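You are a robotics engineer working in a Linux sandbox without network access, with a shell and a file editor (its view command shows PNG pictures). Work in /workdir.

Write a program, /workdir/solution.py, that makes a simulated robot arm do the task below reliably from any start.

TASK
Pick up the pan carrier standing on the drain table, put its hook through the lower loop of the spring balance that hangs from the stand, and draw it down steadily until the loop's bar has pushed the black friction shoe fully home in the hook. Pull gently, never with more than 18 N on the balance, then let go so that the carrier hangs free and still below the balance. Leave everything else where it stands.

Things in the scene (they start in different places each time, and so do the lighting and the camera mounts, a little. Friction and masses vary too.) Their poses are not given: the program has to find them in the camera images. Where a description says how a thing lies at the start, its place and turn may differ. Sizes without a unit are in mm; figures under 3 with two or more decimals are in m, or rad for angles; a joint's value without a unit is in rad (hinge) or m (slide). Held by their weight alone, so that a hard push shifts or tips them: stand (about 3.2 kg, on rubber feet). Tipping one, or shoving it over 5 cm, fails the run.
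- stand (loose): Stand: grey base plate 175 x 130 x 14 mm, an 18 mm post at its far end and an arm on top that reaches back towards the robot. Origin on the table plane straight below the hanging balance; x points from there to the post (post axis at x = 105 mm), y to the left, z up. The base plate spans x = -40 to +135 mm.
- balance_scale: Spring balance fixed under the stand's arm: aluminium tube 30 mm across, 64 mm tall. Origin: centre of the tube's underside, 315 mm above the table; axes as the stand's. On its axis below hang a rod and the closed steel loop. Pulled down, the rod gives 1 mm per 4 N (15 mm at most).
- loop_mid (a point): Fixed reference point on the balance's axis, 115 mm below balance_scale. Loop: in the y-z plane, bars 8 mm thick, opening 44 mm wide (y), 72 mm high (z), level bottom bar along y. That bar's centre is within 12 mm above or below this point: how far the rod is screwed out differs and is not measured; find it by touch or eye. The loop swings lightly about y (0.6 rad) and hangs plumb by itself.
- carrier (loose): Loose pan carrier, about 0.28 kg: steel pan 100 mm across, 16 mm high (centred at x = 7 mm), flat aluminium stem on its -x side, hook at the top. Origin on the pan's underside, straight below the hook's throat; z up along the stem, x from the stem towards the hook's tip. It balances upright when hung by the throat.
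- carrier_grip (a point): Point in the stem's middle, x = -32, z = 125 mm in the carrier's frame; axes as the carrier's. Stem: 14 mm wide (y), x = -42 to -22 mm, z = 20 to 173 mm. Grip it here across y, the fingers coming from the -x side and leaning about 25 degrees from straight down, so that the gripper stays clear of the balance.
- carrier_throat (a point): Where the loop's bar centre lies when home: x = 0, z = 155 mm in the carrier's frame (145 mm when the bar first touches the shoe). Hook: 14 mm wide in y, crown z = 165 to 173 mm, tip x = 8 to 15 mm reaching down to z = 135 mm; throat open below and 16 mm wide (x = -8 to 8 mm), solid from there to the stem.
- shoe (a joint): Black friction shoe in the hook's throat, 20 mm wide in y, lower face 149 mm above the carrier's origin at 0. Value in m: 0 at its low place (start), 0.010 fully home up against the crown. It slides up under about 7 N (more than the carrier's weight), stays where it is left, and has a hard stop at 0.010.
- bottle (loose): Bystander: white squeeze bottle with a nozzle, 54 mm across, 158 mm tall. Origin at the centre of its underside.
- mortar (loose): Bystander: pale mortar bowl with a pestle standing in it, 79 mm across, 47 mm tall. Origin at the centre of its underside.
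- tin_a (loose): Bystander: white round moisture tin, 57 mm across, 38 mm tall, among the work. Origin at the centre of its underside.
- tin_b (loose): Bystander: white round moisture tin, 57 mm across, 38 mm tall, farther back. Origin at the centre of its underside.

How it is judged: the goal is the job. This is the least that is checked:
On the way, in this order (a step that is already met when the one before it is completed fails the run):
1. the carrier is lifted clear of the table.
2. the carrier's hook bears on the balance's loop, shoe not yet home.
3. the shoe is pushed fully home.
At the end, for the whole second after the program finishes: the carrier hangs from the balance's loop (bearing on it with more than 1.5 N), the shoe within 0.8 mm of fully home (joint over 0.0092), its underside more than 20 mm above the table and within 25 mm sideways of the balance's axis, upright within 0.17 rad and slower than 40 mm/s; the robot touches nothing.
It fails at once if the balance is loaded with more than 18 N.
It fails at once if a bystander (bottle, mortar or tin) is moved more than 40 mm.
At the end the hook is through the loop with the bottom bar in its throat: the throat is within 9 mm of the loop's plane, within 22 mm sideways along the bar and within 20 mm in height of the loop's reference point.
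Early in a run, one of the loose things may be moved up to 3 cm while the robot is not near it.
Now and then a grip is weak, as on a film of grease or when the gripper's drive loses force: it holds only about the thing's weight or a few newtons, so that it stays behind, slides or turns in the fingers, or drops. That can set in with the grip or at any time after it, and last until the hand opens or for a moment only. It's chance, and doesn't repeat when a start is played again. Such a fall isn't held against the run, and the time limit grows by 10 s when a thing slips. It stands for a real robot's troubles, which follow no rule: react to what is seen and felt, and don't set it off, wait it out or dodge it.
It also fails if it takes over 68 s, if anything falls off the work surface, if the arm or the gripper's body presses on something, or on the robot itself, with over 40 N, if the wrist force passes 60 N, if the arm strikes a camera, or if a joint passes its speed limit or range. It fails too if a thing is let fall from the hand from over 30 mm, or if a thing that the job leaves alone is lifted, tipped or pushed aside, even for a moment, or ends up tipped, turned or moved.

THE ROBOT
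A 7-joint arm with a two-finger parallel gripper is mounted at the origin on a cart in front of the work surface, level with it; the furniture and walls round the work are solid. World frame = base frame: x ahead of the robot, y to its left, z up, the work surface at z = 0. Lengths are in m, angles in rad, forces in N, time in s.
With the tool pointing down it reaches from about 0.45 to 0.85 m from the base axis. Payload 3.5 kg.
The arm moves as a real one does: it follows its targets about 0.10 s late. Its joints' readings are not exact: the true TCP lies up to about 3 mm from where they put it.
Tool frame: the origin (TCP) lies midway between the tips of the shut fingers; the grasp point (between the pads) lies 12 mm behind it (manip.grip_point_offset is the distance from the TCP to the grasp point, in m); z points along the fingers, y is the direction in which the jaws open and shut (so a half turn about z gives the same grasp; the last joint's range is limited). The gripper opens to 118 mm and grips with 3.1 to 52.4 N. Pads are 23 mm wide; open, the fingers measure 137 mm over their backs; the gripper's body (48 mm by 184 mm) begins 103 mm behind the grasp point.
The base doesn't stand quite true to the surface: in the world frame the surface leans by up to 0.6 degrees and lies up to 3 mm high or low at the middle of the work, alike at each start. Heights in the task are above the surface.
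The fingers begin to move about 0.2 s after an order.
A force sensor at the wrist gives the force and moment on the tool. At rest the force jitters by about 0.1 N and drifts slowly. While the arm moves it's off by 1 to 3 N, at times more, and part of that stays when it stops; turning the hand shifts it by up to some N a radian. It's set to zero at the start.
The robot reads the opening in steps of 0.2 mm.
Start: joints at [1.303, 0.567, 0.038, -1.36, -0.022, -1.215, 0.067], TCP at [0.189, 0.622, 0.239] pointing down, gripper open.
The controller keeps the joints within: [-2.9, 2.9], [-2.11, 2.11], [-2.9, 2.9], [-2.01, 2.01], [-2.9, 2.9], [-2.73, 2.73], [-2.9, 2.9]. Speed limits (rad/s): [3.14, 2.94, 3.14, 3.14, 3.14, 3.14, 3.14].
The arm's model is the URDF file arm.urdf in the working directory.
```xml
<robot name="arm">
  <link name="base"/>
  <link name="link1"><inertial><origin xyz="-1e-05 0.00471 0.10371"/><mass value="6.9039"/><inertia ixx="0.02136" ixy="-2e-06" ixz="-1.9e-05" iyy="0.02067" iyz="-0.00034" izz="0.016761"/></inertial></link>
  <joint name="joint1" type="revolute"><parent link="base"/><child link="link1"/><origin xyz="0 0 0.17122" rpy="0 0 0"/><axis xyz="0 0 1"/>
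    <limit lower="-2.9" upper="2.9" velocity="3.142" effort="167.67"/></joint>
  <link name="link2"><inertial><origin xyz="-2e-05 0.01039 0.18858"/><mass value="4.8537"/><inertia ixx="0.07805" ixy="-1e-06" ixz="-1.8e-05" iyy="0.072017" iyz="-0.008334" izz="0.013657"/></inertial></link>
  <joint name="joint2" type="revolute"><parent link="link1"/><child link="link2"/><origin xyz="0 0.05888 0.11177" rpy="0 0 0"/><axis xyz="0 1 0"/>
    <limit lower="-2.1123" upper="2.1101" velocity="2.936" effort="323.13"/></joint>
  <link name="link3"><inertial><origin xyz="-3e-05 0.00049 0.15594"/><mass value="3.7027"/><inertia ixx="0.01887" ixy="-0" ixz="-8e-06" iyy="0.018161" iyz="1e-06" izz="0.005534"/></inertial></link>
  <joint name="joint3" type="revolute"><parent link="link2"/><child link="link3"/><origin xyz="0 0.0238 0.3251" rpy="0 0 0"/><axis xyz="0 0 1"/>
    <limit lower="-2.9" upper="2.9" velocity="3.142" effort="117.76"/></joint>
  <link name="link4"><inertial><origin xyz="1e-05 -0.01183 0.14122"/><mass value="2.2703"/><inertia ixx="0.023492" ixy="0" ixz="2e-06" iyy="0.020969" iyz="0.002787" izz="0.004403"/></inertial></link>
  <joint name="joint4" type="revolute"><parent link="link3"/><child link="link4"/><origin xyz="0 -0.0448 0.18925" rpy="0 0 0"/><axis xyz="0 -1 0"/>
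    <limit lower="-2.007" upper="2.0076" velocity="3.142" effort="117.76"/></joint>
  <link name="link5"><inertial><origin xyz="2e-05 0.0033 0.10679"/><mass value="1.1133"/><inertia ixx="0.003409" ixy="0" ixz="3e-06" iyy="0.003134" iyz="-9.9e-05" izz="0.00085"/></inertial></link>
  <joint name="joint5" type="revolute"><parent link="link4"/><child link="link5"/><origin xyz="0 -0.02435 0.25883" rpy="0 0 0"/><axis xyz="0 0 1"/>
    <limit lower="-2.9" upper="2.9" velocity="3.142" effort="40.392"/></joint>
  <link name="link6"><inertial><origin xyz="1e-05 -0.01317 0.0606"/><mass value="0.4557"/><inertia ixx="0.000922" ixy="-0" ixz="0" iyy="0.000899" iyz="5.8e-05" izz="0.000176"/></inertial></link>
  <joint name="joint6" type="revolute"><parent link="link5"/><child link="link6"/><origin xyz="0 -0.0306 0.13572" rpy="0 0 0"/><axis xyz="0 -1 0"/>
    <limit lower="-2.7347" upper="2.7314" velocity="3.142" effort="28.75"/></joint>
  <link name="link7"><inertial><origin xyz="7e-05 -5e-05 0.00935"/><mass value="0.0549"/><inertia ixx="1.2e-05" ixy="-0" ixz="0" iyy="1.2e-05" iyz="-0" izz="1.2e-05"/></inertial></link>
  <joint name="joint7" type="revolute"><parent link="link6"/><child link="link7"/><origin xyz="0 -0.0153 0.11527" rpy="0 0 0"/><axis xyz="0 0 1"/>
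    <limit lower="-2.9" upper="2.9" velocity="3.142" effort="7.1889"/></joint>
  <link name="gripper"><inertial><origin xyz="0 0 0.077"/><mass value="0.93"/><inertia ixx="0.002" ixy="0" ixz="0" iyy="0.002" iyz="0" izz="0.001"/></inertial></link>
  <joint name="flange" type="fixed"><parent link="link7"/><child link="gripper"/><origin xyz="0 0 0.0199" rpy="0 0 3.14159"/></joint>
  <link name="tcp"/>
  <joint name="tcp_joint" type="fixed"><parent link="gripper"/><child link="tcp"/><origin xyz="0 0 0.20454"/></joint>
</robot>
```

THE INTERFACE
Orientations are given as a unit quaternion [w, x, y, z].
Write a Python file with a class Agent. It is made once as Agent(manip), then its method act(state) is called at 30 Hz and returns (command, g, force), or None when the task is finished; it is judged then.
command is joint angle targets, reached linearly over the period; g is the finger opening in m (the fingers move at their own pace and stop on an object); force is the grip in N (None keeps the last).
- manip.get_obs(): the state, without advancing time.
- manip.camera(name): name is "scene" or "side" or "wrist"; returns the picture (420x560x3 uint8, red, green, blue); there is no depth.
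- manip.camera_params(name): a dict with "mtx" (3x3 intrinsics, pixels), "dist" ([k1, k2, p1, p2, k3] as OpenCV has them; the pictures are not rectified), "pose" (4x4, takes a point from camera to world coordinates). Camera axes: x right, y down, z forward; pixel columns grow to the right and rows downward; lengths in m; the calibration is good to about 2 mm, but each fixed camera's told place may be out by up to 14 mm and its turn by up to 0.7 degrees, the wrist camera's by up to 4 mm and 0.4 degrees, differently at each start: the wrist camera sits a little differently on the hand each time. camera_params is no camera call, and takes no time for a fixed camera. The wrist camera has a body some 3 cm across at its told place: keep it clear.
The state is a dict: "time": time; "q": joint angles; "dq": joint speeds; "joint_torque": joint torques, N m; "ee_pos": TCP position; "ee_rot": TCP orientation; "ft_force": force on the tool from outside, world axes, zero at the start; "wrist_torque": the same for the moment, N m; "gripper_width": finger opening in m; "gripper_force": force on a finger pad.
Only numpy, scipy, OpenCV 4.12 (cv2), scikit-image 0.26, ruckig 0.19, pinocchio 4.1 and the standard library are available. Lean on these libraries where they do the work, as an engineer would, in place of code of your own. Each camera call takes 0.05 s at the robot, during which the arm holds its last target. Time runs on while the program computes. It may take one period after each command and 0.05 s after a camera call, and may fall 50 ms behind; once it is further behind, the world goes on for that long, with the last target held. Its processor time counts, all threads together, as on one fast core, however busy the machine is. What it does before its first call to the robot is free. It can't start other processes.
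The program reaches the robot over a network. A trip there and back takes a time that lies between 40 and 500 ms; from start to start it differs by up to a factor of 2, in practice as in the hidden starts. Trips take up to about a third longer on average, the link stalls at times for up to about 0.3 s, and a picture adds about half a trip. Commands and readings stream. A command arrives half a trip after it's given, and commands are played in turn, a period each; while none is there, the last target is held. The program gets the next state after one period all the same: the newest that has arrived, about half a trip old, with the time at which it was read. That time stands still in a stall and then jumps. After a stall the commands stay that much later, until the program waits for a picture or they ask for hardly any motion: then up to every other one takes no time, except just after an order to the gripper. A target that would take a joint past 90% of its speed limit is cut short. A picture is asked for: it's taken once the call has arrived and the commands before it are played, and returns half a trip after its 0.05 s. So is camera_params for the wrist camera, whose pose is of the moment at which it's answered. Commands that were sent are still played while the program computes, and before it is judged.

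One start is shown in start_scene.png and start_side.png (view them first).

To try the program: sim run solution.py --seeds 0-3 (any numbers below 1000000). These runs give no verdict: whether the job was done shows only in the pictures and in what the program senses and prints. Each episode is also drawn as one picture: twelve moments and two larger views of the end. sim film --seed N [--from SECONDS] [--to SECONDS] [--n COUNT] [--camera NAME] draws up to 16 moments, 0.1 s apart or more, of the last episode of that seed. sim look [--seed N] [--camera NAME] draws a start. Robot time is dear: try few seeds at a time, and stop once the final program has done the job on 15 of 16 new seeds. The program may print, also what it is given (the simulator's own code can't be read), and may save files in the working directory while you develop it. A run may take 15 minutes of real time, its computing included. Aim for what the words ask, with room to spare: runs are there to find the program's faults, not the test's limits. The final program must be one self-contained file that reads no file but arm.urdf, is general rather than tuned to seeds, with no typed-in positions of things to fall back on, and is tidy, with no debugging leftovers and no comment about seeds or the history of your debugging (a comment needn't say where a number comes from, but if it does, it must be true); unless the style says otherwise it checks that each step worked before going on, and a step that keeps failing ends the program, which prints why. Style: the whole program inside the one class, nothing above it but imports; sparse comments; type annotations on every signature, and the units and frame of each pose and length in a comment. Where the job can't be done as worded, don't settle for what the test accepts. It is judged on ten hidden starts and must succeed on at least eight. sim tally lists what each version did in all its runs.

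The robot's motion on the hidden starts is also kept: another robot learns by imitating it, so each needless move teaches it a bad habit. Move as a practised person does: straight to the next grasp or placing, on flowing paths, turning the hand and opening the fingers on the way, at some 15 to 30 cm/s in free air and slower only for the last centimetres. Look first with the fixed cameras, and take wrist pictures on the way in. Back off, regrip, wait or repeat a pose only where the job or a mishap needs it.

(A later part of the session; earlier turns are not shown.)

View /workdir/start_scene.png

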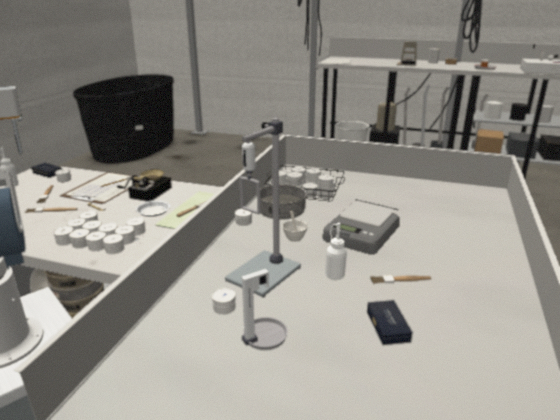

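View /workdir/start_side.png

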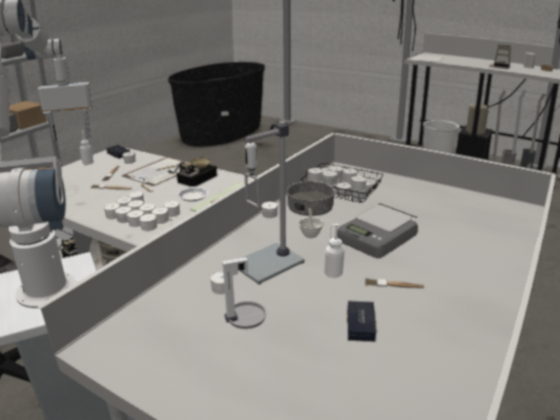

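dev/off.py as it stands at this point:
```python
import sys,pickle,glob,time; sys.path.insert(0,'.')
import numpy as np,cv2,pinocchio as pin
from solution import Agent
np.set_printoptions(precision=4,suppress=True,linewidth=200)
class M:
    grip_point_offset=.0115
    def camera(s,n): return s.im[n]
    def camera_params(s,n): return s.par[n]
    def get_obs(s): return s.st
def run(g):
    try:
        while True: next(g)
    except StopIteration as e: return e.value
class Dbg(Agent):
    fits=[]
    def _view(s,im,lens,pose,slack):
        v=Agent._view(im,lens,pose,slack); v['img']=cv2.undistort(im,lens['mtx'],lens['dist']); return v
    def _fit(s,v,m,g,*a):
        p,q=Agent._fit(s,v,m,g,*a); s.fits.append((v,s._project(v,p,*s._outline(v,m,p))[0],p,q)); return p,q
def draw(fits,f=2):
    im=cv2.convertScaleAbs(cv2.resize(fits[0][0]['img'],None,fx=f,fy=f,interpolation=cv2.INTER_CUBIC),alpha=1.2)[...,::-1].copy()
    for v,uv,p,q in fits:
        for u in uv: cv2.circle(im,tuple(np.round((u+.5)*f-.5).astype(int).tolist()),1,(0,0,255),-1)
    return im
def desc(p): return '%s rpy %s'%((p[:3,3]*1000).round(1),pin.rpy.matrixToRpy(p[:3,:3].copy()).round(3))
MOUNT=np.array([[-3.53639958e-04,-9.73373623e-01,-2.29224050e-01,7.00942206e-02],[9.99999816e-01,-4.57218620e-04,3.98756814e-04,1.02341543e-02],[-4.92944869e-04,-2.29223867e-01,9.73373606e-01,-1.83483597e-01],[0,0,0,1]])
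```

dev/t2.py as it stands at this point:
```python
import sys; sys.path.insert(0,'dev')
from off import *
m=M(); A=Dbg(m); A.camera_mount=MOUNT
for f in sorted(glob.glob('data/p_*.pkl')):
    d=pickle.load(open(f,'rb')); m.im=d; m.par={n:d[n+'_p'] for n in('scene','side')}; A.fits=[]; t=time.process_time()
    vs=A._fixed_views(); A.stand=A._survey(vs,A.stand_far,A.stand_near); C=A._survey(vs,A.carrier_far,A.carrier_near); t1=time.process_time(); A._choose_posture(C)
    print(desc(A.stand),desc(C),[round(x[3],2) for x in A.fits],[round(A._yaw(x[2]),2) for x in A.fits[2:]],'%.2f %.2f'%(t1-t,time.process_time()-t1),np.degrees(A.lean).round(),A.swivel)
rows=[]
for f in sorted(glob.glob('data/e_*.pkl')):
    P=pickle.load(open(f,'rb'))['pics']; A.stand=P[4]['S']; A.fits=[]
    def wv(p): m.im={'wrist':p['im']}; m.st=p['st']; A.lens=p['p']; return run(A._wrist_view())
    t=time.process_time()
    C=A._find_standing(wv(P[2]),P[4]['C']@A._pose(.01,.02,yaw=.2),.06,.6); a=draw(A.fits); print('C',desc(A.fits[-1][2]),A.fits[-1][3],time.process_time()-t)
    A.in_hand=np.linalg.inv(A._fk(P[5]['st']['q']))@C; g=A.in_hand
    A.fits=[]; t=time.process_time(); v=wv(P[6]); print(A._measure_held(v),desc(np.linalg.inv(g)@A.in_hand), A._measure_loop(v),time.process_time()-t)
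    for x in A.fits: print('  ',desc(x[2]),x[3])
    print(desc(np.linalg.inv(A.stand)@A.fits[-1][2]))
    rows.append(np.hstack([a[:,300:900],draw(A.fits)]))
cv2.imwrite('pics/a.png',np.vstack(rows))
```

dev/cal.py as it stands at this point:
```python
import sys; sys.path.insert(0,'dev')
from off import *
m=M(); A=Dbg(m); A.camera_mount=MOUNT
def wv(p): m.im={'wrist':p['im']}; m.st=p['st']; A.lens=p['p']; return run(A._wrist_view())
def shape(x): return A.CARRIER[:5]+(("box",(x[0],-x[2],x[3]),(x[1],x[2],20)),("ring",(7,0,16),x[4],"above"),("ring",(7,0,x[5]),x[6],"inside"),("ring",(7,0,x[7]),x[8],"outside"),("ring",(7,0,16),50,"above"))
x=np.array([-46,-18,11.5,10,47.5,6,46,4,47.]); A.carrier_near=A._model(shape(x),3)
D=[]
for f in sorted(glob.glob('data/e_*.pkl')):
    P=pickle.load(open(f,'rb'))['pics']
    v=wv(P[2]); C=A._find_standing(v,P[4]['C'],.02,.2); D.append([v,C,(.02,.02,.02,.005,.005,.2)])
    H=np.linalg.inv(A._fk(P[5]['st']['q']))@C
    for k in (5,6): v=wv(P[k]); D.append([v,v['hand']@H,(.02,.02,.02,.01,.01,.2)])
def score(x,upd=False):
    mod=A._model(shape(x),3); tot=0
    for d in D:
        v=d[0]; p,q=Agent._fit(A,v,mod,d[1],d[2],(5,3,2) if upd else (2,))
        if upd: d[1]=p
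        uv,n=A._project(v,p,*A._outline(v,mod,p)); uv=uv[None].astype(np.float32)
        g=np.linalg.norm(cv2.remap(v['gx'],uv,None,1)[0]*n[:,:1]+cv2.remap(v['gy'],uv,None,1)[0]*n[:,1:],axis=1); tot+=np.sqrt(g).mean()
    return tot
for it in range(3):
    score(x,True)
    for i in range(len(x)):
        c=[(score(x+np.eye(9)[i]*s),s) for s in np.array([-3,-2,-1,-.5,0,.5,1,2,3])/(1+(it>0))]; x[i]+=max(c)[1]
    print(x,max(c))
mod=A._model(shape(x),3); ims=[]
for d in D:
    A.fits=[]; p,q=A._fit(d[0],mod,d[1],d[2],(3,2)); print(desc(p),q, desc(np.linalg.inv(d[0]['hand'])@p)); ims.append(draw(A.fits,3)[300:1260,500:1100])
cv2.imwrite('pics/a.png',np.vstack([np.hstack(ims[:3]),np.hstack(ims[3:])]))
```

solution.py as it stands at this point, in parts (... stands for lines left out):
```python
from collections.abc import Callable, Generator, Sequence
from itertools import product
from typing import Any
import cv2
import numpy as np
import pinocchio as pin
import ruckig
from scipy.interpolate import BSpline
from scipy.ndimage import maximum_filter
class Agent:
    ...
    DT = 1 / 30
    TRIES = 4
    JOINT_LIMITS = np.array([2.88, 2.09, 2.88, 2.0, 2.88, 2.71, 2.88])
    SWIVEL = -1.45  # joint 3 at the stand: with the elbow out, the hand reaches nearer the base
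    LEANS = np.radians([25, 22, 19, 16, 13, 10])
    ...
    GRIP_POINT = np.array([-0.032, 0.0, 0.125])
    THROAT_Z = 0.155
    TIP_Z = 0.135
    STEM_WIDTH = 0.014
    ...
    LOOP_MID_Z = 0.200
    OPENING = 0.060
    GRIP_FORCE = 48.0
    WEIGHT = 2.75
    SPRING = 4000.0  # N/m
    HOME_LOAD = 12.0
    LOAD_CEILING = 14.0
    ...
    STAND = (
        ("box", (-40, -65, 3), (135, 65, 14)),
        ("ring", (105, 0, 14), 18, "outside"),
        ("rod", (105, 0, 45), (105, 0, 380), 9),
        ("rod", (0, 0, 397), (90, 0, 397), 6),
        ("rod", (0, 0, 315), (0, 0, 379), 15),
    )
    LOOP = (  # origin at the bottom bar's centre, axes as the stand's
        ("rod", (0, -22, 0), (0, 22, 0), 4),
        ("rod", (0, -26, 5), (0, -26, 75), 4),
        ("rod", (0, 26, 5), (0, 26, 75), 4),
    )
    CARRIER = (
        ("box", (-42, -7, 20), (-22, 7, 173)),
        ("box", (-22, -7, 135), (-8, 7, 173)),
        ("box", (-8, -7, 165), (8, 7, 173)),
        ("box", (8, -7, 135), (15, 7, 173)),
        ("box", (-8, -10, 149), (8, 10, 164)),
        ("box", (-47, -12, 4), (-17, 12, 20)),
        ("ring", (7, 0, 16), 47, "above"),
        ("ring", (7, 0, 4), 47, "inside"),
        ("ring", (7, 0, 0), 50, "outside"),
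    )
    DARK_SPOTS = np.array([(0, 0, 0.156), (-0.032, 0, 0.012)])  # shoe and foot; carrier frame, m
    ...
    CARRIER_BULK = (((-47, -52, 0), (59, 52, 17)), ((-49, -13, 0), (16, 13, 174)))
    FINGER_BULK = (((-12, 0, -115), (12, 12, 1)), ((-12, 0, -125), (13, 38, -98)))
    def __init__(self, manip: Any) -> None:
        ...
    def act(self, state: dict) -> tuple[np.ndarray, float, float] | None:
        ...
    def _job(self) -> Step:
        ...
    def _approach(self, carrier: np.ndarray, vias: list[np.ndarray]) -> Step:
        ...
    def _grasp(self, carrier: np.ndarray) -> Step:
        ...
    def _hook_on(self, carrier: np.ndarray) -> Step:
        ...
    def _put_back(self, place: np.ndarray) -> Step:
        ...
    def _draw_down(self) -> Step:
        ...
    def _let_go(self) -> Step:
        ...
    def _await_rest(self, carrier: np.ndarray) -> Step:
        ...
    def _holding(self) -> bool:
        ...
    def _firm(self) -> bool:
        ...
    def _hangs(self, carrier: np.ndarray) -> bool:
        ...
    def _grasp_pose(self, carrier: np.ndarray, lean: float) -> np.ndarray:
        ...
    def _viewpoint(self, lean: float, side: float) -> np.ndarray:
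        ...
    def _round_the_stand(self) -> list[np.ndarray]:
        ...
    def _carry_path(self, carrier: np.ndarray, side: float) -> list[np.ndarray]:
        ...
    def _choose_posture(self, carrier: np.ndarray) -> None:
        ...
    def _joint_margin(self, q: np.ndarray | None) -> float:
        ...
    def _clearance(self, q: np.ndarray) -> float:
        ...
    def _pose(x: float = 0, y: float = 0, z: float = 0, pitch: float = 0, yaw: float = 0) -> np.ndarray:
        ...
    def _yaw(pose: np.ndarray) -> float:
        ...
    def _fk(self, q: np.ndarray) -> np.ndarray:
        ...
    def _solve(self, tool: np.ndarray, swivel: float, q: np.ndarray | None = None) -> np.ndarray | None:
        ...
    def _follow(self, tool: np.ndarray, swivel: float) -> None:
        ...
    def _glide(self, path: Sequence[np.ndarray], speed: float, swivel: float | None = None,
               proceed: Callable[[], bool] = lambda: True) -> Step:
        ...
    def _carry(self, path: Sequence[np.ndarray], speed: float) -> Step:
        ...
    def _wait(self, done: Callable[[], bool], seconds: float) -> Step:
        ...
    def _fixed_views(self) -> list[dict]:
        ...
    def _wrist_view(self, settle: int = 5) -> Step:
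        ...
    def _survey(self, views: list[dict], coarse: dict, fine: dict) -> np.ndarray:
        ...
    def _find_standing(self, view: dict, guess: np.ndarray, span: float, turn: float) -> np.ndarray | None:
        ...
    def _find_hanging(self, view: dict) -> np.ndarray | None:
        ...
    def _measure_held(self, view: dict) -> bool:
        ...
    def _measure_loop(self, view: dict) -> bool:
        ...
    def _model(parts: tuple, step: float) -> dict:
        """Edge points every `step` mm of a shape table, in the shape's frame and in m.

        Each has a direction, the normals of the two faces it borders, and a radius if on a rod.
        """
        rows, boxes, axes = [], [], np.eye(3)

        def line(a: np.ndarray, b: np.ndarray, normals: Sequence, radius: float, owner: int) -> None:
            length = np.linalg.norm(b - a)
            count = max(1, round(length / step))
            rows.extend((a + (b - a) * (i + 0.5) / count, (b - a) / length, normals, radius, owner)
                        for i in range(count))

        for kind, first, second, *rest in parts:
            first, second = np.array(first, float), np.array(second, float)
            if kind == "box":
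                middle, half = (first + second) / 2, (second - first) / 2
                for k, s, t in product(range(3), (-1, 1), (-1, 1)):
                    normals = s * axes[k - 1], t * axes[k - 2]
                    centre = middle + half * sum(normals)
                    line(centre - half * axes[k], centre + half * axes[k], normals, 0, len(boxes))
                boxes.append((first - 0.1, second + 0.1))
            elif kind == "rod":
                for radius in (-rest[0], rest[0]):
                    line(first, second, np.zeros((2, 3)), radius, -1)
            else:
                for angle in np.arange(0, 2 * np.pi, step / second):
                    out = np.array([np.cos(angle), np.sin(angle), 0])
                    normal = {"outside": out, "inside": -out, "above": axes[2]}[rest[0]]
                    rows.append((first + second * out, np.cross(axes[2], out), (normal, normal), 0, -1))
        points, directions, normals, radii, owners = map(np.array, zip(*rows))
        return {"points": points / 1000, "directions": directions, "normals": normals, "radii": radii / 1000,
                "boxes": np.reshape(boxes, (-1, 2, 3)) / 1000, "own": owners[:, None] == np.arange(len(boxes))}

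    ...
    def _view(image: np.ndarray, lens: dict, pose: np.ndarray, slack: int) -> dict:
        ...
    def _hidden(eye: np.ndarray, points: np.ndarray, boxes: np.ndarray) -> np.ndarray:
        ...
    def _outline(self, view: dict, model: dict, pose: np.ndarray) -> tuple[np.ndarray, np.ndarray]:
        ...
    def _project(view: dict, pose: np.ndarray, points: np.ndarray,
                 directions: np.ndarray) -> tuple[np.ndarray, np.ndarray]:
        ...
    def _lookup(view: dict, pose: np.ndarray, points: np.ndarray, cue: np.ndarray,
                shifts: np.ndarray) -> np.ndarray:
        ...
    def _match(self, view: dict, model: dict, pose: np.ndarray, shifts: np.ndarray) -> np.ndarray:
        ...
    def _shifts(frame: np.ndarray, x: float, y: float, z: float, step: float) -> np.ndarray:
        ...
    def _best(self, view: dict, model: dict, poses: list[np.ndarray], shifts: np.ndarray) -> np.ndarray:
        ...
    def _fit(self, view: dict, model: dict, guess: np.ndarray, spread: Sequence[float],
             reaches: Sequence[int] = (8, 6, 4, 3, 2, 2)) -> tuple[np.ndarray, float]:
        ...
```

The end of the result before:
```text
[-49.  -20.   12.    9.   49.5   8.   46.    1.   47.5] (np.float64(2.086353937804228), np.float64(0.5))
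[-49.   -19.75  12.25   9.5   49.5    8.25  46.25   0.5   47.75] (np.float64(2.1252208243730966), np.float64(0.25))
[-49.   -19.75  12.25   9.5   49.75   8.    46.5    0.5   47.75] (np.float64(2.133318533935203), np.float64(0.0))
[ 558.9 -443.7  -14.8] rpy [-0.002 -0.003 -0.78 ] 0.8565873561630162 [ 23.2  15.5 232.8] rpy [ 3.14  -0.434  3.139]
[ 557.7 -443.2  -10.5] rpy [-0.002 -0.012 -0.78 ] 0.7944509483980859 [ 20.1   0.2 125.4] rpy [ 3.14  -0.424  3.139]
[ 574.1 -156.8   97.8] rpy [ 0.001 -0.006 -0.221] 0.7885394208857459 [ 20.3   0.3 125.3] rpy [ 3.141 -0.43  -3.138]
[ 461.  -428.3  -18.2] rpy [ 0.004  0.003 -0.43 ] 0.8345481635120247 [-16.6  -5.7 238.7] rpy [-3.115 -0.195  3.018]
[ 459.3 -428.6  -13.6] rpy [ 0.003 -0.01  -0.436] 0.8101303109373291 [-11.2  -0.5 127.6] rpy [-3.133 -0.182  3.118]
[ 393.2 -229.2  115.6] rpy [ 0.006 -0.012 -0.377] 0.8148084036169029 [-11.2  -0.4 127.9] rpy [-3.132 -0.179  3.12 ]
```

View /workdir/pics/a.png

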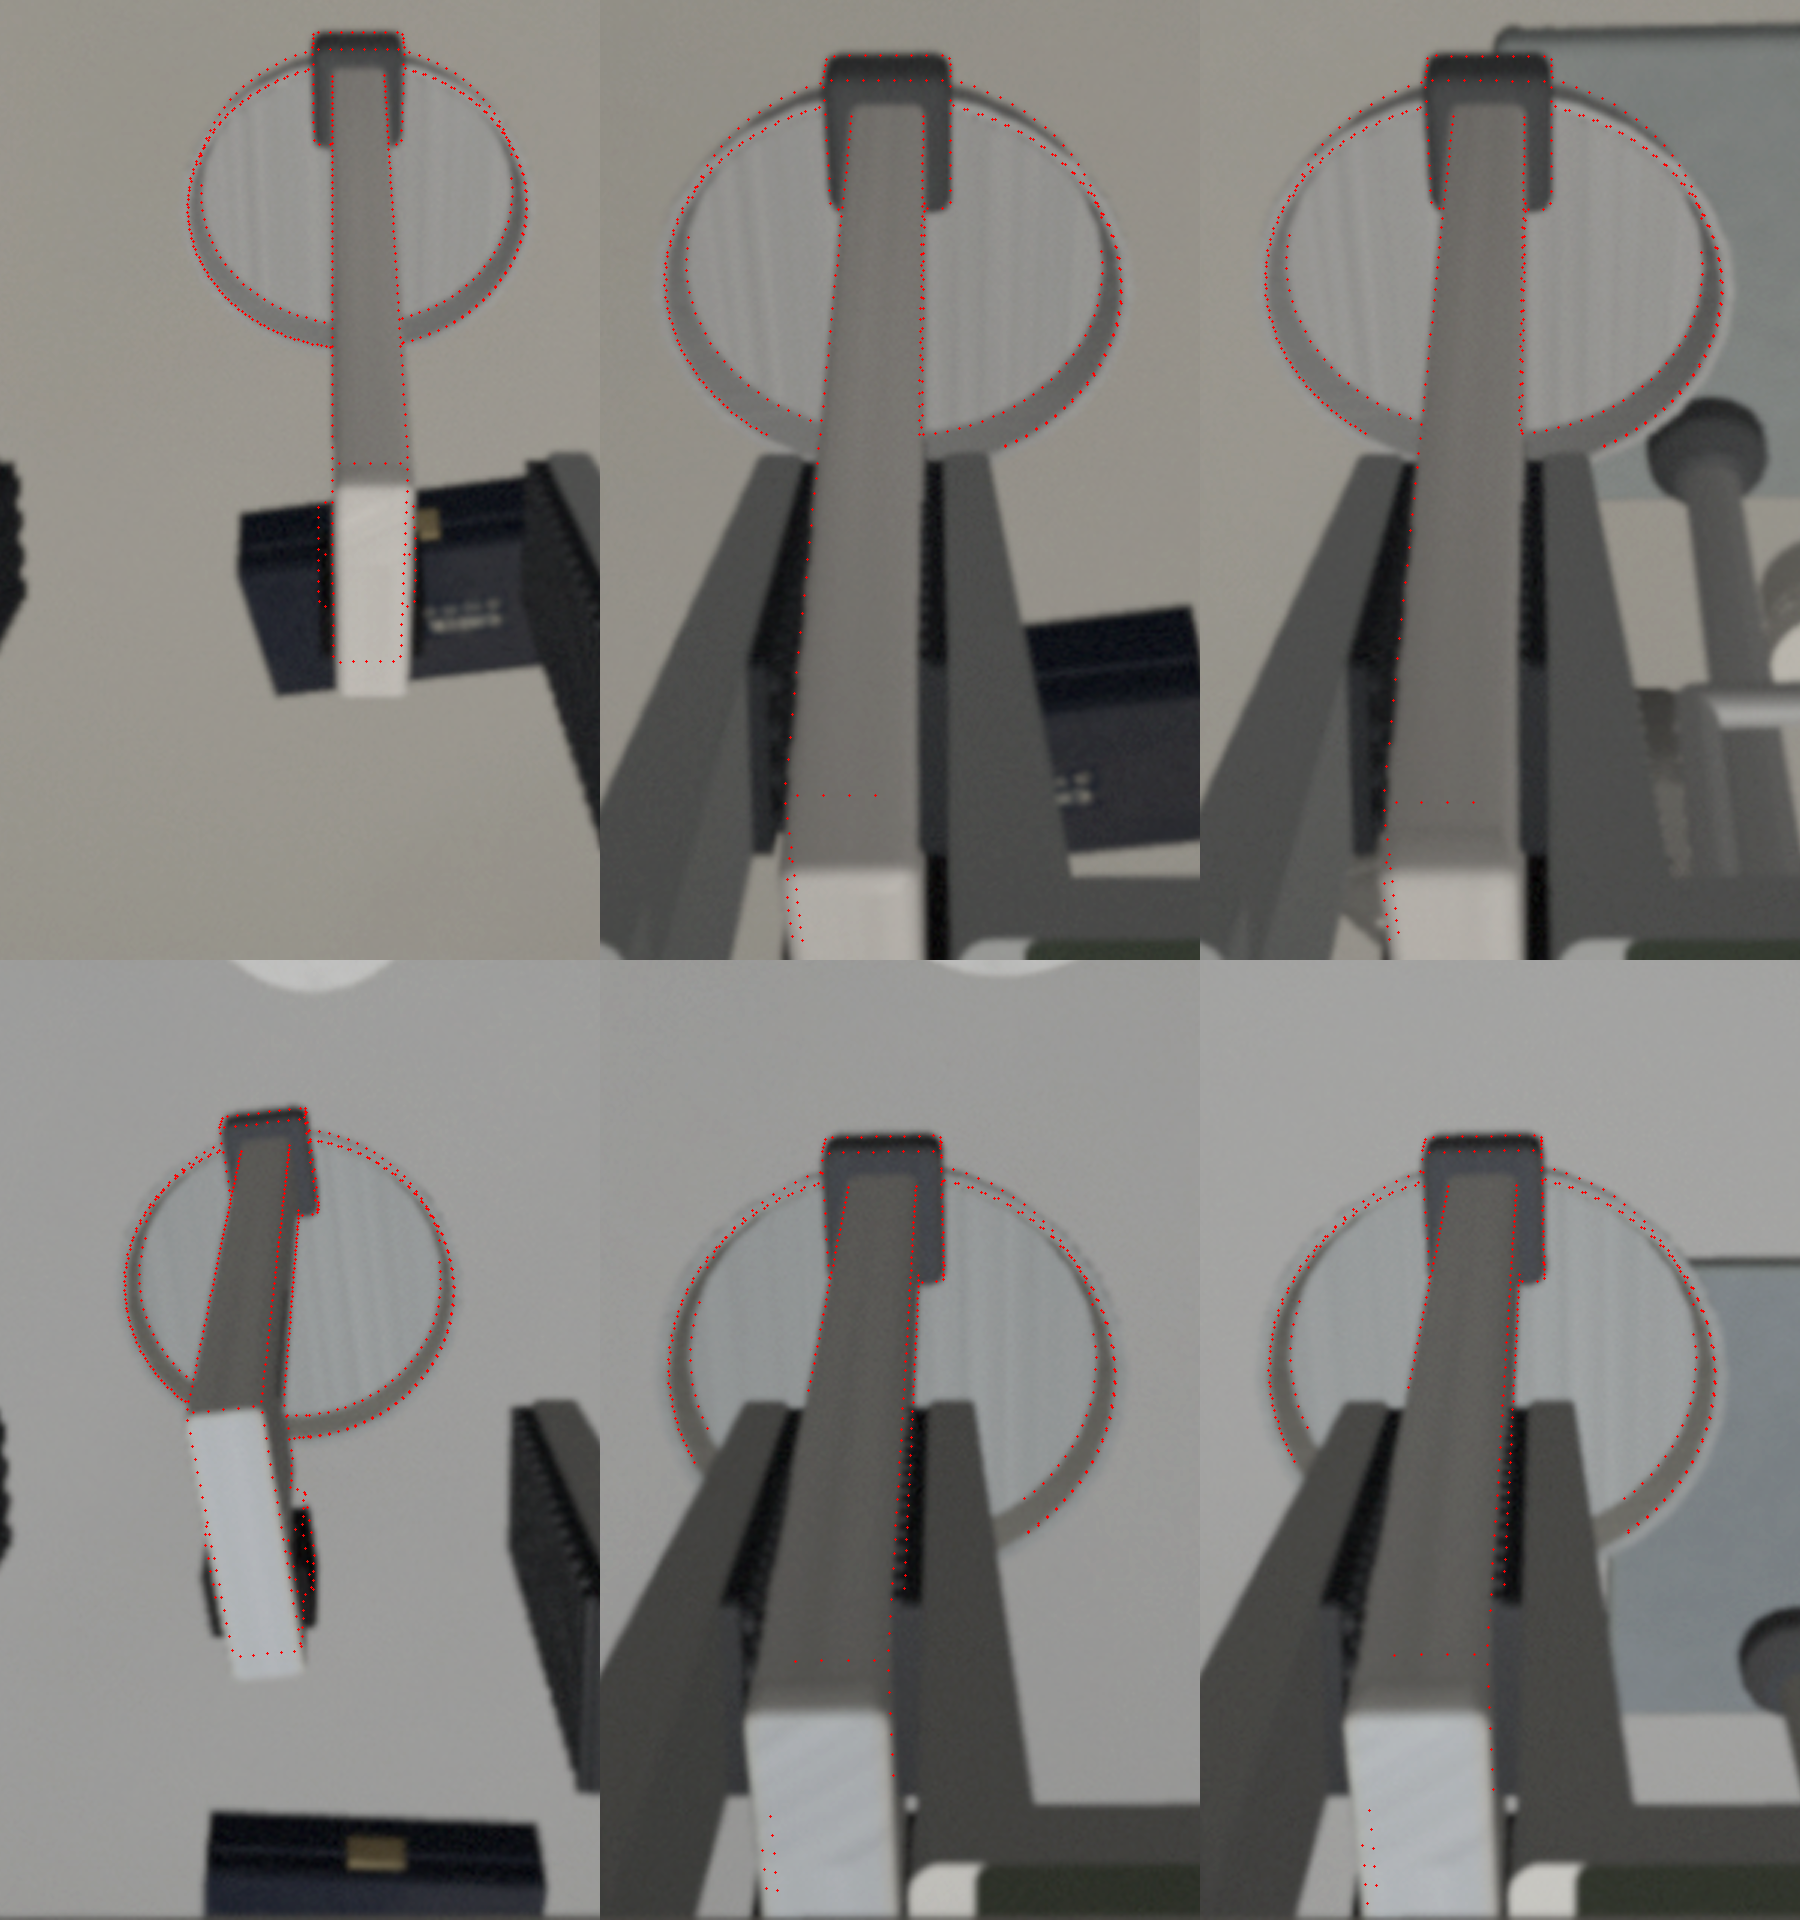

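```bash
cd /workdir; python - <<'E'
s=open('solution.py').read()
s=s.replace("            count = max(1, round(length / step))\n","            count = max(1, round(np.sqrt(60 * length) / step))  # short edges get more than their share\n")
s=s.replace('"""Edge points every `step` mm of','"""Edge points, about `step` mm apart, of')
open('solution.py','w').write(s)
E
cat > dev/cal.py <<'E'
import sys; sys.path.insert(0,'dev')
from off import *
from scipy.optimize import least_squares
m=M(); A=Dbg(m); A.camera_mount=MOUNT
def wv(p): m.im={'wrist':p['im']}; m.st=p['st']; A.lens=p['p']; return run(A._wrist_view())
def shape(x): return A.CARRIER[:5]+(("box",(x[0],-x[2],x[3]),(x[1],x[2],19.8)),("ring",(7,0,16),x[4],"above"),("ring",(7,0,x[5]),x[6],"inside"),("ring",(7,0,x[7]),x[8],"outside"))
x=np.array([-47,-20,11.5,10,47.5,8,44.5,3,46.]); A.carrier_near=A._model(shape(x),3)
D=[]
for f in sorted(glob.glob('data/e_*.pkl')):
    P=pickle.load(open(f,'rb'))['pics']
    v=wv(P[2]); C=A._find_standing(v,P[4]['C'],.02,.2); print(desc(C)); D.append([v,wv(P[5]),C,np.zeros(9)])
def poses(d,e): return d[2]@pin.exp6(e[:6]).homogeneous, d[2]@pin.exp6(e[:6]+np.array([0,e[6],0,e[7],0,e[8]])).homogeneous
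for d in D:
    p,_=A._fit(d[1],A.carrier_near,d[2],(.001,.01,.001,.02,.003,.05),(10,8,5,3)); e=pin.log6(np.linalg.inv(d[2])@p).vector; d[3][6:]=e[[1,3,5]]
def pts(x):
    mod=A._model(shape(x),3); return mod
for R in (7,5,4,3,3,2,2):
    mod=pts(x); Js=[]
    for i in range(9):
        x2=x.copy(); x2[i]+=1e-4; Js.append((pts(x2)['points']-mod['points'])/1e-4)
    Js=np.array(Js); C=[]
    for d in D:
        for v,p in zip(d[:2],poses(d,d[3])):
            P_,D_=A._outline(v,mod,p); idx=np.abs(P_[:,None]-mod['points']).sum(2).argmin(1); uv,n=A._project(v,p,P_,D_)
            s=np.arange(-R,R+.01,.1); q=(uv[:,None]+s[:,None]*n[:,None]).astype(np.float32)
            g=np.linalg.norm(cv2.remap(v['gx'],q,None,2)*n[:,None,:1]+cv2.remap(v['gy'],q,None,2)*n[:,None,1:],axis=2)
            j=(g*np.exp(-(s/R/2.5)**2)).argmax(1); gm=g[np.arange(len(j)),j]; w=(j>0)*(j<len(s)-1)*gm**2/(gm**2+.03**2)
            C.append((v,P_,D_,Js[:,idx],uv+s[j,None]*n,n,w))
    def res(z):
        out=[(z[:9]-x)/3]
        for k,d in enumerate(D):
            e=z[9+9*k:18+9*k]/1000; out.append(e[3:5]/.004)
            for p,(v,P_,D_,J,t,n,w) in zip(poses(d,e),C[2*k:2*k+2]): out.append(w*((A._project(v,p,P_+np.tensordot(z[:9]-x,J,1),D_)[0]-t)*n).sum(1))
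        return np.concatenate(out)
    z=least_squares(res,np.r_[x,np.concatenate([d[3]*1000 for d in D])],loss='cauchy',f_scale=max(R/3,.7)).x; x=z[:9].copy()
    for k,d in enumerate(D): d[3]=z[9+9*k:18+9*k]/1000
    print(x.round(1))
mod=pts(x); ims=[]
for d in D:
  for v,p in zip(d[:2],poses(d,d[3])):
    A.fits=[]; p2,q=A._fit(v,mod,p,(.01,.01,.01,.02,.05,.05),(3,2,2)); print(desc(p),desc(p2),q); ims.append(draw(A.fits,3)[300:1260,560:1040])
cv2.imwrite('pics/a.png',np.hstack(ims))
E
OMP_NUM_THREADS=1 python dev/cal.py
```

View /workdir/pics/a.png

```text
[ 551.5 -436.6    1.1] rpy [-0.006 -0.001 -0.771]
[ 455.2 -424.    -1.7] rpy [-0.    -0.003 -0.444]
[-49.8 -18.6  11.5  17.8  47.1   7.7  44.4   4.7  44.4]
[-50.6 -18.7  11.6  19.2  47.1   7.4  44.4   5.   44.2]
[-50.7 -18.7  11.7  19.4  47.2   7.5  44.4   5.2  44.1]
[-50.8 -18.9  11.7  19.4  47.2   7.4  44.4   5.4  44.1]
[-50.8 -18.9  11.7  19.4  47.1   7.4  44.4   5.6  44.2]
[-50.8 -19.   11.7  19.3  47.1   7.2  44.4   5.4  44.2]
[-50.9 -19.   11.7  19.4  47.1   7.1  44.4   5.5  44.2]
[ 550.8 -436.     3. ] rpy [-0.006 -0.006 -0.772] [ 550.8 -436.     2.8] rpy [-0.006 -0.006 -0.77 ] 0.873383723973448
[ 551.  -435.8    3. ] rpy [-0.008 -0.006 -0.777] [ 551.  -435.8    3.1] rpy [-0.008 -0.006 -0.779] 0.8547472296824606
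[ 455.  -423.9   -0.3] rpy [-0.002 -0.006 -0.446] [ 456.1 -424.7   -2.2] rpy [-0.001 -0.007 -0.445] 0.7956089408084753
[ 454.2 -425.7   -0.3] rpy [ 0.002 -0.006 -0.442] [ 453.9 -425.5    0.1] rpy [ 0.002 -0.006 -0.441] 0.7894871779013575
```

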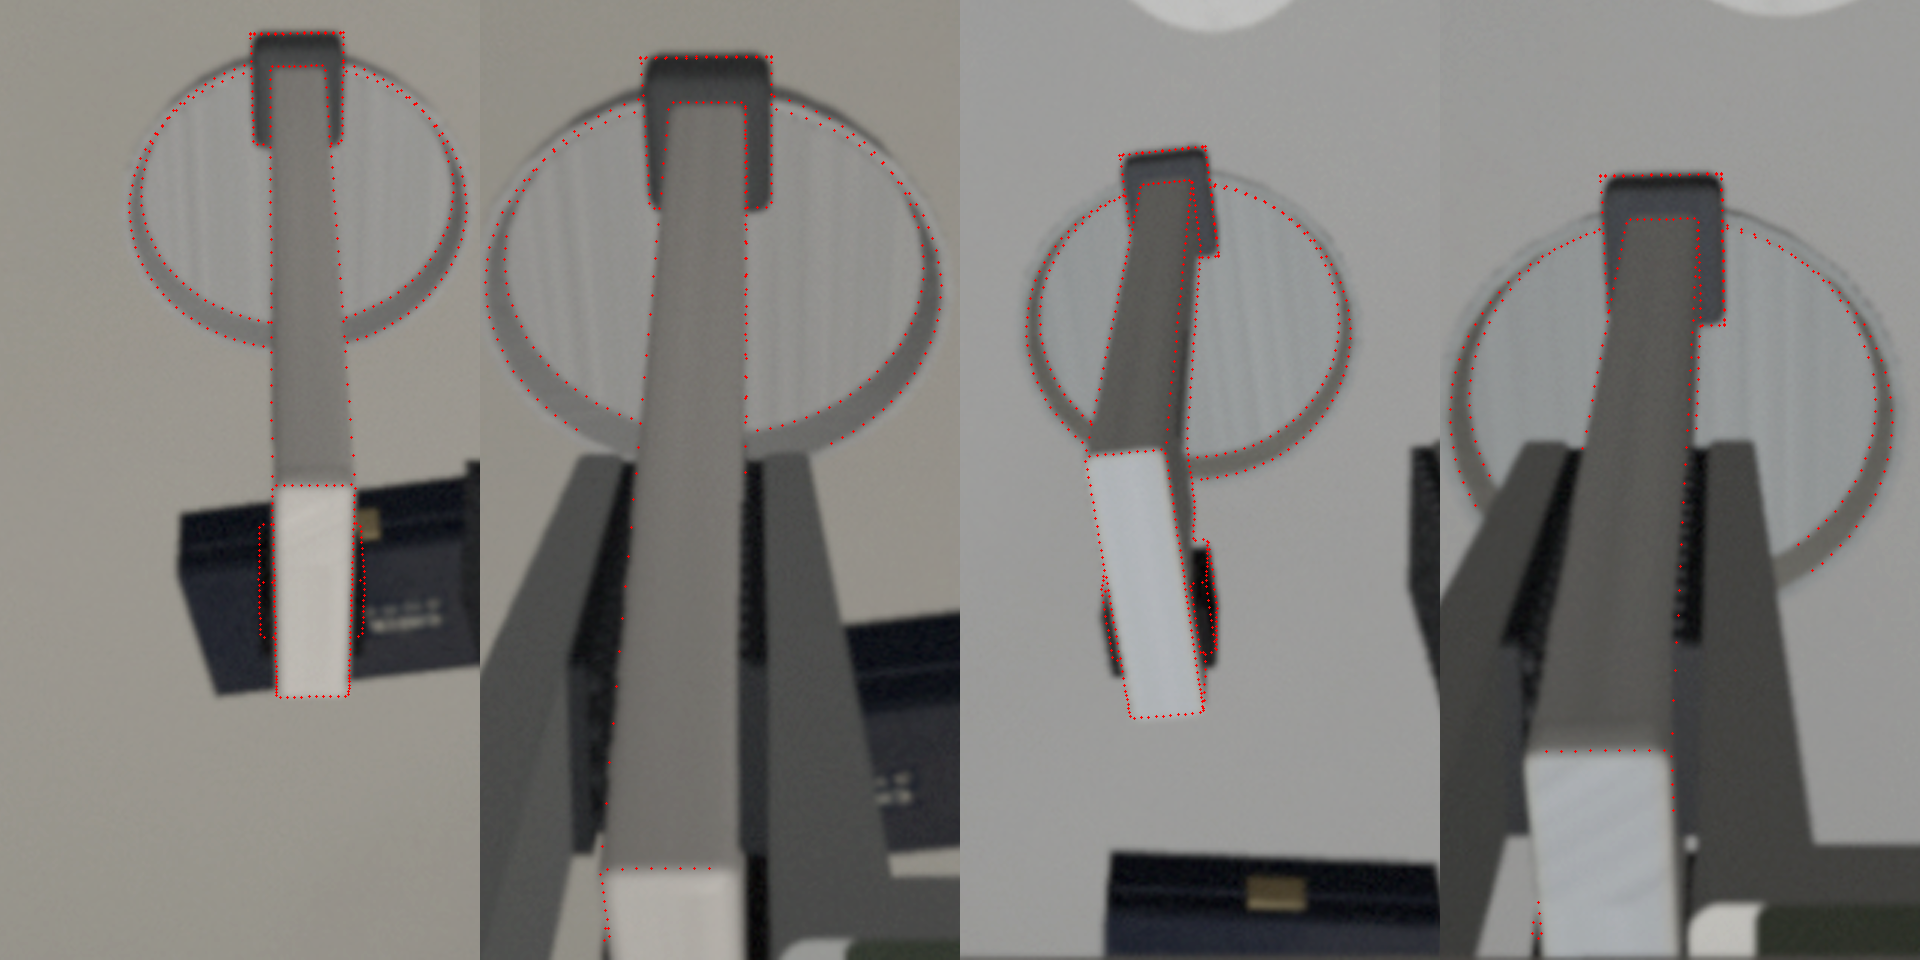

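```bash
cd /workdir; python - <<'E'
s=open('solution.py').read()
a=s.index('        ("box", (-8, -10, 149)'); b=s.index('    )\n    DARK')
s=s[:a]+'''        ("box", (-7.5, -10, 149), (7.5, 10, 166)),
        ("box", (-50, -11.7, 17), (-19, 11.7, 19.8)),
        ("ring", (7, 0, 16), 47.1, "above"),
        ("ring", (7, 0, 7.2), 44.4, "inside"),
        ("ring", (7, 0, 16), 50, "outside"),
'''+s[b:]
open('solution.py','w').write(s)
E
cat > dev/kin.py <<'E'
import sys; sys.path.insert(0,'dev')
from off import *
np.set_printoptions(precision=2)
A=Agent(M()); A.camera_mount=MOUNT; A.state={'gripper_width':.014}
rng=np.random.default_rng(1); out=[]
def track(g):
    qs=[]
    for _ in g: qs.append(A.q.copy())
    qs=np.array(qs); return [min(A._clearance(q) for q in qs[::2]),min(A._joint_margin(q) for q in qs),abs(np.diff(qs,axis=0)).max()*30,len(qs)/30]
n=0
while n<150:
    r=rng.uniform(.48,.70); a=rng.uniform(-.36,-.08); S=A._pose(r*np.cos(a),r*np.sin(a),yaw=a+rng.uniform(-.3,.45))
    r=rng.uniform(.52,.72); a=rng.uniform(-.85,-.28); C=A._pose(r*np.cos(a),r*np.sin(a),yaw=a+rng.uniform(-.5,.55))
    l=(np.linalg.inv(S)@C)[:2,3]
    if l[1]>-.15: continue
    n+=1
    A.stand=S; A.q=np.array([1.303,0.567,0.038,-1.36,-0.022,-1.215,0.067]); A._choose_posture(C); G=A._grasp_pose(C,A.lean); st='transit'
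    try:
        r1=track(A._glide([*A._round_the_stand(),G@A._pose(z=-.28),G@A._pose(z=-.1)],.3,A.swivel)); st='grasp'
        r2=track(A._glide([G@A._pose(z=-.06),G],.18,A.swivel)); A.in_hand=np.linalg.inv(G)@C; st='carry'
        r3=track(A._carry(A._carry_path(C,-1),.22)); st='thread'; bar=S@A._pose(z=.188)
        r4=track(A._carry([bar@A._pose(x=x,z=z) for x,z in((-.055,-.114),(-.018,-.114),(0,-.114),(0,-.16))],.12))
        out.append([np.degrees(A.lean),*r1,*r2,*r3,*r4])
        if min(r1[0],r2[0],r3[0])<.03: print('tight',S[:2,3],C[:2,3],'%.2f'%A._yaw(C),l,np.array(out[-1])[[0,1,5,9]])
    except RuntimeError as e: print(st,e,S[:2,3],C[:2,3],'%.2f'%A._yaw(C),np.degrees(A.lean).round(),A.swivel,A.q)
o=np.array(out); np.set_printoptions(precision=3); print(np.unique(o[:,0].round(),return_counts=True))
for p in (0,10,50,100): print(p,np.percentile(o,p,axis=0))
A.stand=A._pose(.659,-.12,yaw=-.2)
for L in A.LEANS: print([A._solve(A._grasp_pose(A._pose(.519,-.213,yaw=-.846),L)@A._pose(z=z),-1.4) for z in(0,-.1)])
E
OMP_NUM_THREADS=1 python dev/kin.py;OMP_NUM_THREADS=1 python dev/t2.py | tail -12
```

```text
tight [ 0.5  -0.11] [ 0.51 -0.42] -1.05 [ 0.13 -0.28] [13.    0.08  0.    0.  ]
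transit the arm cannot follow its path at [ 0.52 -0.36  0.21] [ 0.51 -0.13] [ 0.55 -0.43] -1.15 25.0 -1.4 [ 0.19  1.04 -1.38 -1.59  1.15 -0.98  2.87]
transit the arm cannot follow its path at [ 0.54 -0.35  0.21] [ 0.49 -0.13] [ 0.57 -0.4 ] -1.03 16.0 -1.4 [ 0.11  1.1  -1.4  -1.44  1.15 -1.21  2.88]
transit the arm cannot follow its path at [ 0.34 -0.16  0.4 ] [ 0.53 -0.19] [ 0.36 -0.38] -1.23 19.0 -1.4 [ 0.96 -0.19 -1.04 -1.79 -0.1  -1.22  2.87]
transit the arm cannot follow its path at [ 0.51 -0.29  0.21] [ 0.51 -0.12] [ 0.54 -0.35] -1.03 22.0 -1.4 [ 0.33  1.02 -1.39 -1.67  1.13 -1.    2.87]
thread the arm cannot follow its path at [ 0.43 -0.12  0.19] [ 0.51 -0.12] [ 0.49 -0.42] -1.10 19.0 -1.4 [ 0.62  0.87 -1.45 -2.    1.26 -1.04  2.02]
thread the arm cannot follow its path at [ 0.39 -0.16  0.21] [ 0.48 -0.13] [ 0.53 -0.4 ] -1.05 16.0 -1.4 [ 0.55  0.79 -1.45 -2.    1.12 -1.02  2.16]
tight [ 0.5  -0.12] [ 0.53 -0.3 ] -0.49 [ 0.06 -0.17] [10.    0.03  0.03  0.04]
tight [ 0.56 -0.1 ] [ 0.58 -0.27] -0.80 [ 0.06 -0.17] [13.    0.01  0.    0.  ]
tight [ 0.56 -0.19] [ 0.53 -0.34] -0.85 [ 0.   -0.15] [22.    0.01  0.    0.01]
tight [ 0.5  -0.18] [ 0.53 -0.47] -1.05 [ 0.05 -0.28] [19.    0.05  0.01  0.01]
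tight [ 0.57 -0.08] [ 0.62 -0.3 ] -0.73 [ 0.11 -0.2 ] [25.    0.02  0.02  0.02]
transit the arm cannot follow its path at [ 0.61 -0.18  0.21] [ 0.51 -0.04] [ 0.66 -0.23] -0.81 25.0 -1.4 [ 0.52  1.05 -1.38 -1.59  1.16 -0.98  2.88]
transit the arm cannot follow its path at [ 0.56 -0.33  0.21] [ 0.56 -0.2 ] [ 0.6  -0.39] -1.02 25.0 -1.4 [ 0.26  1.09 -1.39 -1.56  1.19 -1.    2.87]
tight [ 0.47 -0.1 ] [ 0.61 -0.29] -0.02 [ 0.13 -0.19] [10.    0.01  0.04  0.04]
transit the arm cannot follow its path at [ 0.43 -0.29  0.22] [ 0.52 -0.09] [ 0.45 -0.33] -1.12 10.0 -1.4 [ 0.21  0.95 -1.39 -1.68  1.01 -1.2   2.88]
tight [ 0.48 -0.16] [ 0.61 -0.32] -0.38 [ 0.14 -0.15] [10.    0.    0.02  0.02]
tight [ 0.5  -0.12] [ 0.61 -0.31] -0.55 [ 0.15 -0.16] [10.    0.02  0.03  0.03]
tight [ 0.63 -0.06] [ 0.62 -0.23] -0.74 [-0.   -0.17] [10.    0.02  0.02  0.03]
tight [ 0.46 -0.15] [ 0.48 -0.33] -0.79 [ 0.09 -0.16] [10.    0.01  0.01  0.02]
transit the arm cannot follow its path at [ 0.45 -0.27  0.22] [ 0.58 -0.15] [ 0.47 -0.31] -1.08 10.0 -1.4 [ 0.26  0.94 -1.38 -1.65  0.99 -1.2   2.88]
(array([10., 13., 16., 19., 22., 25.]), array([32, 17, 12, 13, 16, 50]))
0 [10.     0.002  0.004  0.741  4.067  0.004  0.004  0.258  1.333  0.004  0.042  0.344  1.4   -0.007  0.027  0.266  2.3  ]
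10 [10.     0.045  0.075  0.826  4.297  0.04   0.056  0.292  1.367  0.041  0.073  0.44   1.667 -0.007  0.057  0.285  2.3  ]
50 [19.     0.119  0.17   0.957  4.5    0.085  0.216  0.371  1.367  0.063  0.173  0.566  2.067 -0.004  0.115  0.326  2.3  ]
100 [25.     0.225  0.425  1.599  4.933  0.241  0.572  0.587  1.367  0.065  0.437  1.266  2.833 -0.002  0.461  0.391  2.367]
[array([ 0.533,  1.178, -1.4  , -1.92 ,  1.487, -0.907,  2.569]), array([ 0.701,  0.917, -1.4  , -1.918,  1.1  , -0.806,  2.868])]
[array([ 0.505,  1.176, -1.4  , -1.884,  1.436, -0.961,  2.601]), array([ 0.652,  0.922, -1.4  , -1.871,  1.075, -0.884,  2.873])]
[array([ 0.475,  1.176, -1.4  , -1.848,  1.392, -1.017,  2.628]), array([ 0.602,  0.931, -1.4  , -1.824,  1.058, -0.964,  2.873])]
[array([ 0.445,  1.179, -1.4  , -1.811,  1.354, -1.075,  2.651]), array([ 0.552,  0.943, -1.4  , -1.775,  1.046, -1.044,  2.87 ])]
[array([ 0.414,  1.184, -1.4  , -1.773,  1.321, -1.135,  2.67 ]), array([ 0.502,  0.959, -1.4  , -1.726,  1.038, -1.124,  2.867])]
[array([ 0.383,  1.191, -1.4  , -1.734,  1.293, -1.195,  2.686]), array([ 0.451,  0.977, -1.4  , -1.676,  1.034, -1.203,  2.862])]
C [ 551.  -436.2    2.4] rpy [-0.006 -0.004 -0.77 ] 0.807868662178307 0.0895169280000001
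True [ 0.4  0.3 -0.1] rpy [ 0.001  0.002 -0.011] True 0.10405127000000025
   [ 565.4 -154.4  110.6] rpy [-0.005 -0.003 -0.216] 0.8387773484471917
   [ 621.9 -102.5   -1.8] rpy [-0.002 -0.001 -0.195] 0.8265026787096803
   [ 621.8 -100.9  199.7] rpy [-0.002 -0.001 -0.195] 0.7480523155068443
[ -0.3   1.2 201.5] rpy [-0. -0.  0.]
C [ 455.  -423.9   -0.6] rpy [-0.001 -0.005 -0.443] 0.8028079003893617 0.092248895
True [-1.5 -1.7  1.5] rpy [0.004 0.003 0.004] True 0.09898472300000005
   [ 386.6 -225.9  130.3] rpy [ 0.004 -0.002 -0.38 ] 0.7729444007390033
   [ 496.2 -165.2   -1.7] rpy [-0.    -0.001 -0.39 ] 0.9059463434906361
   [ 496.8 -163.5  192.5] rpy [-0.    -0.001 -0.39 ] 0.9546423987869661
[  0.1   1.7 194.3] rpy [ 0. -0. -0.]
```

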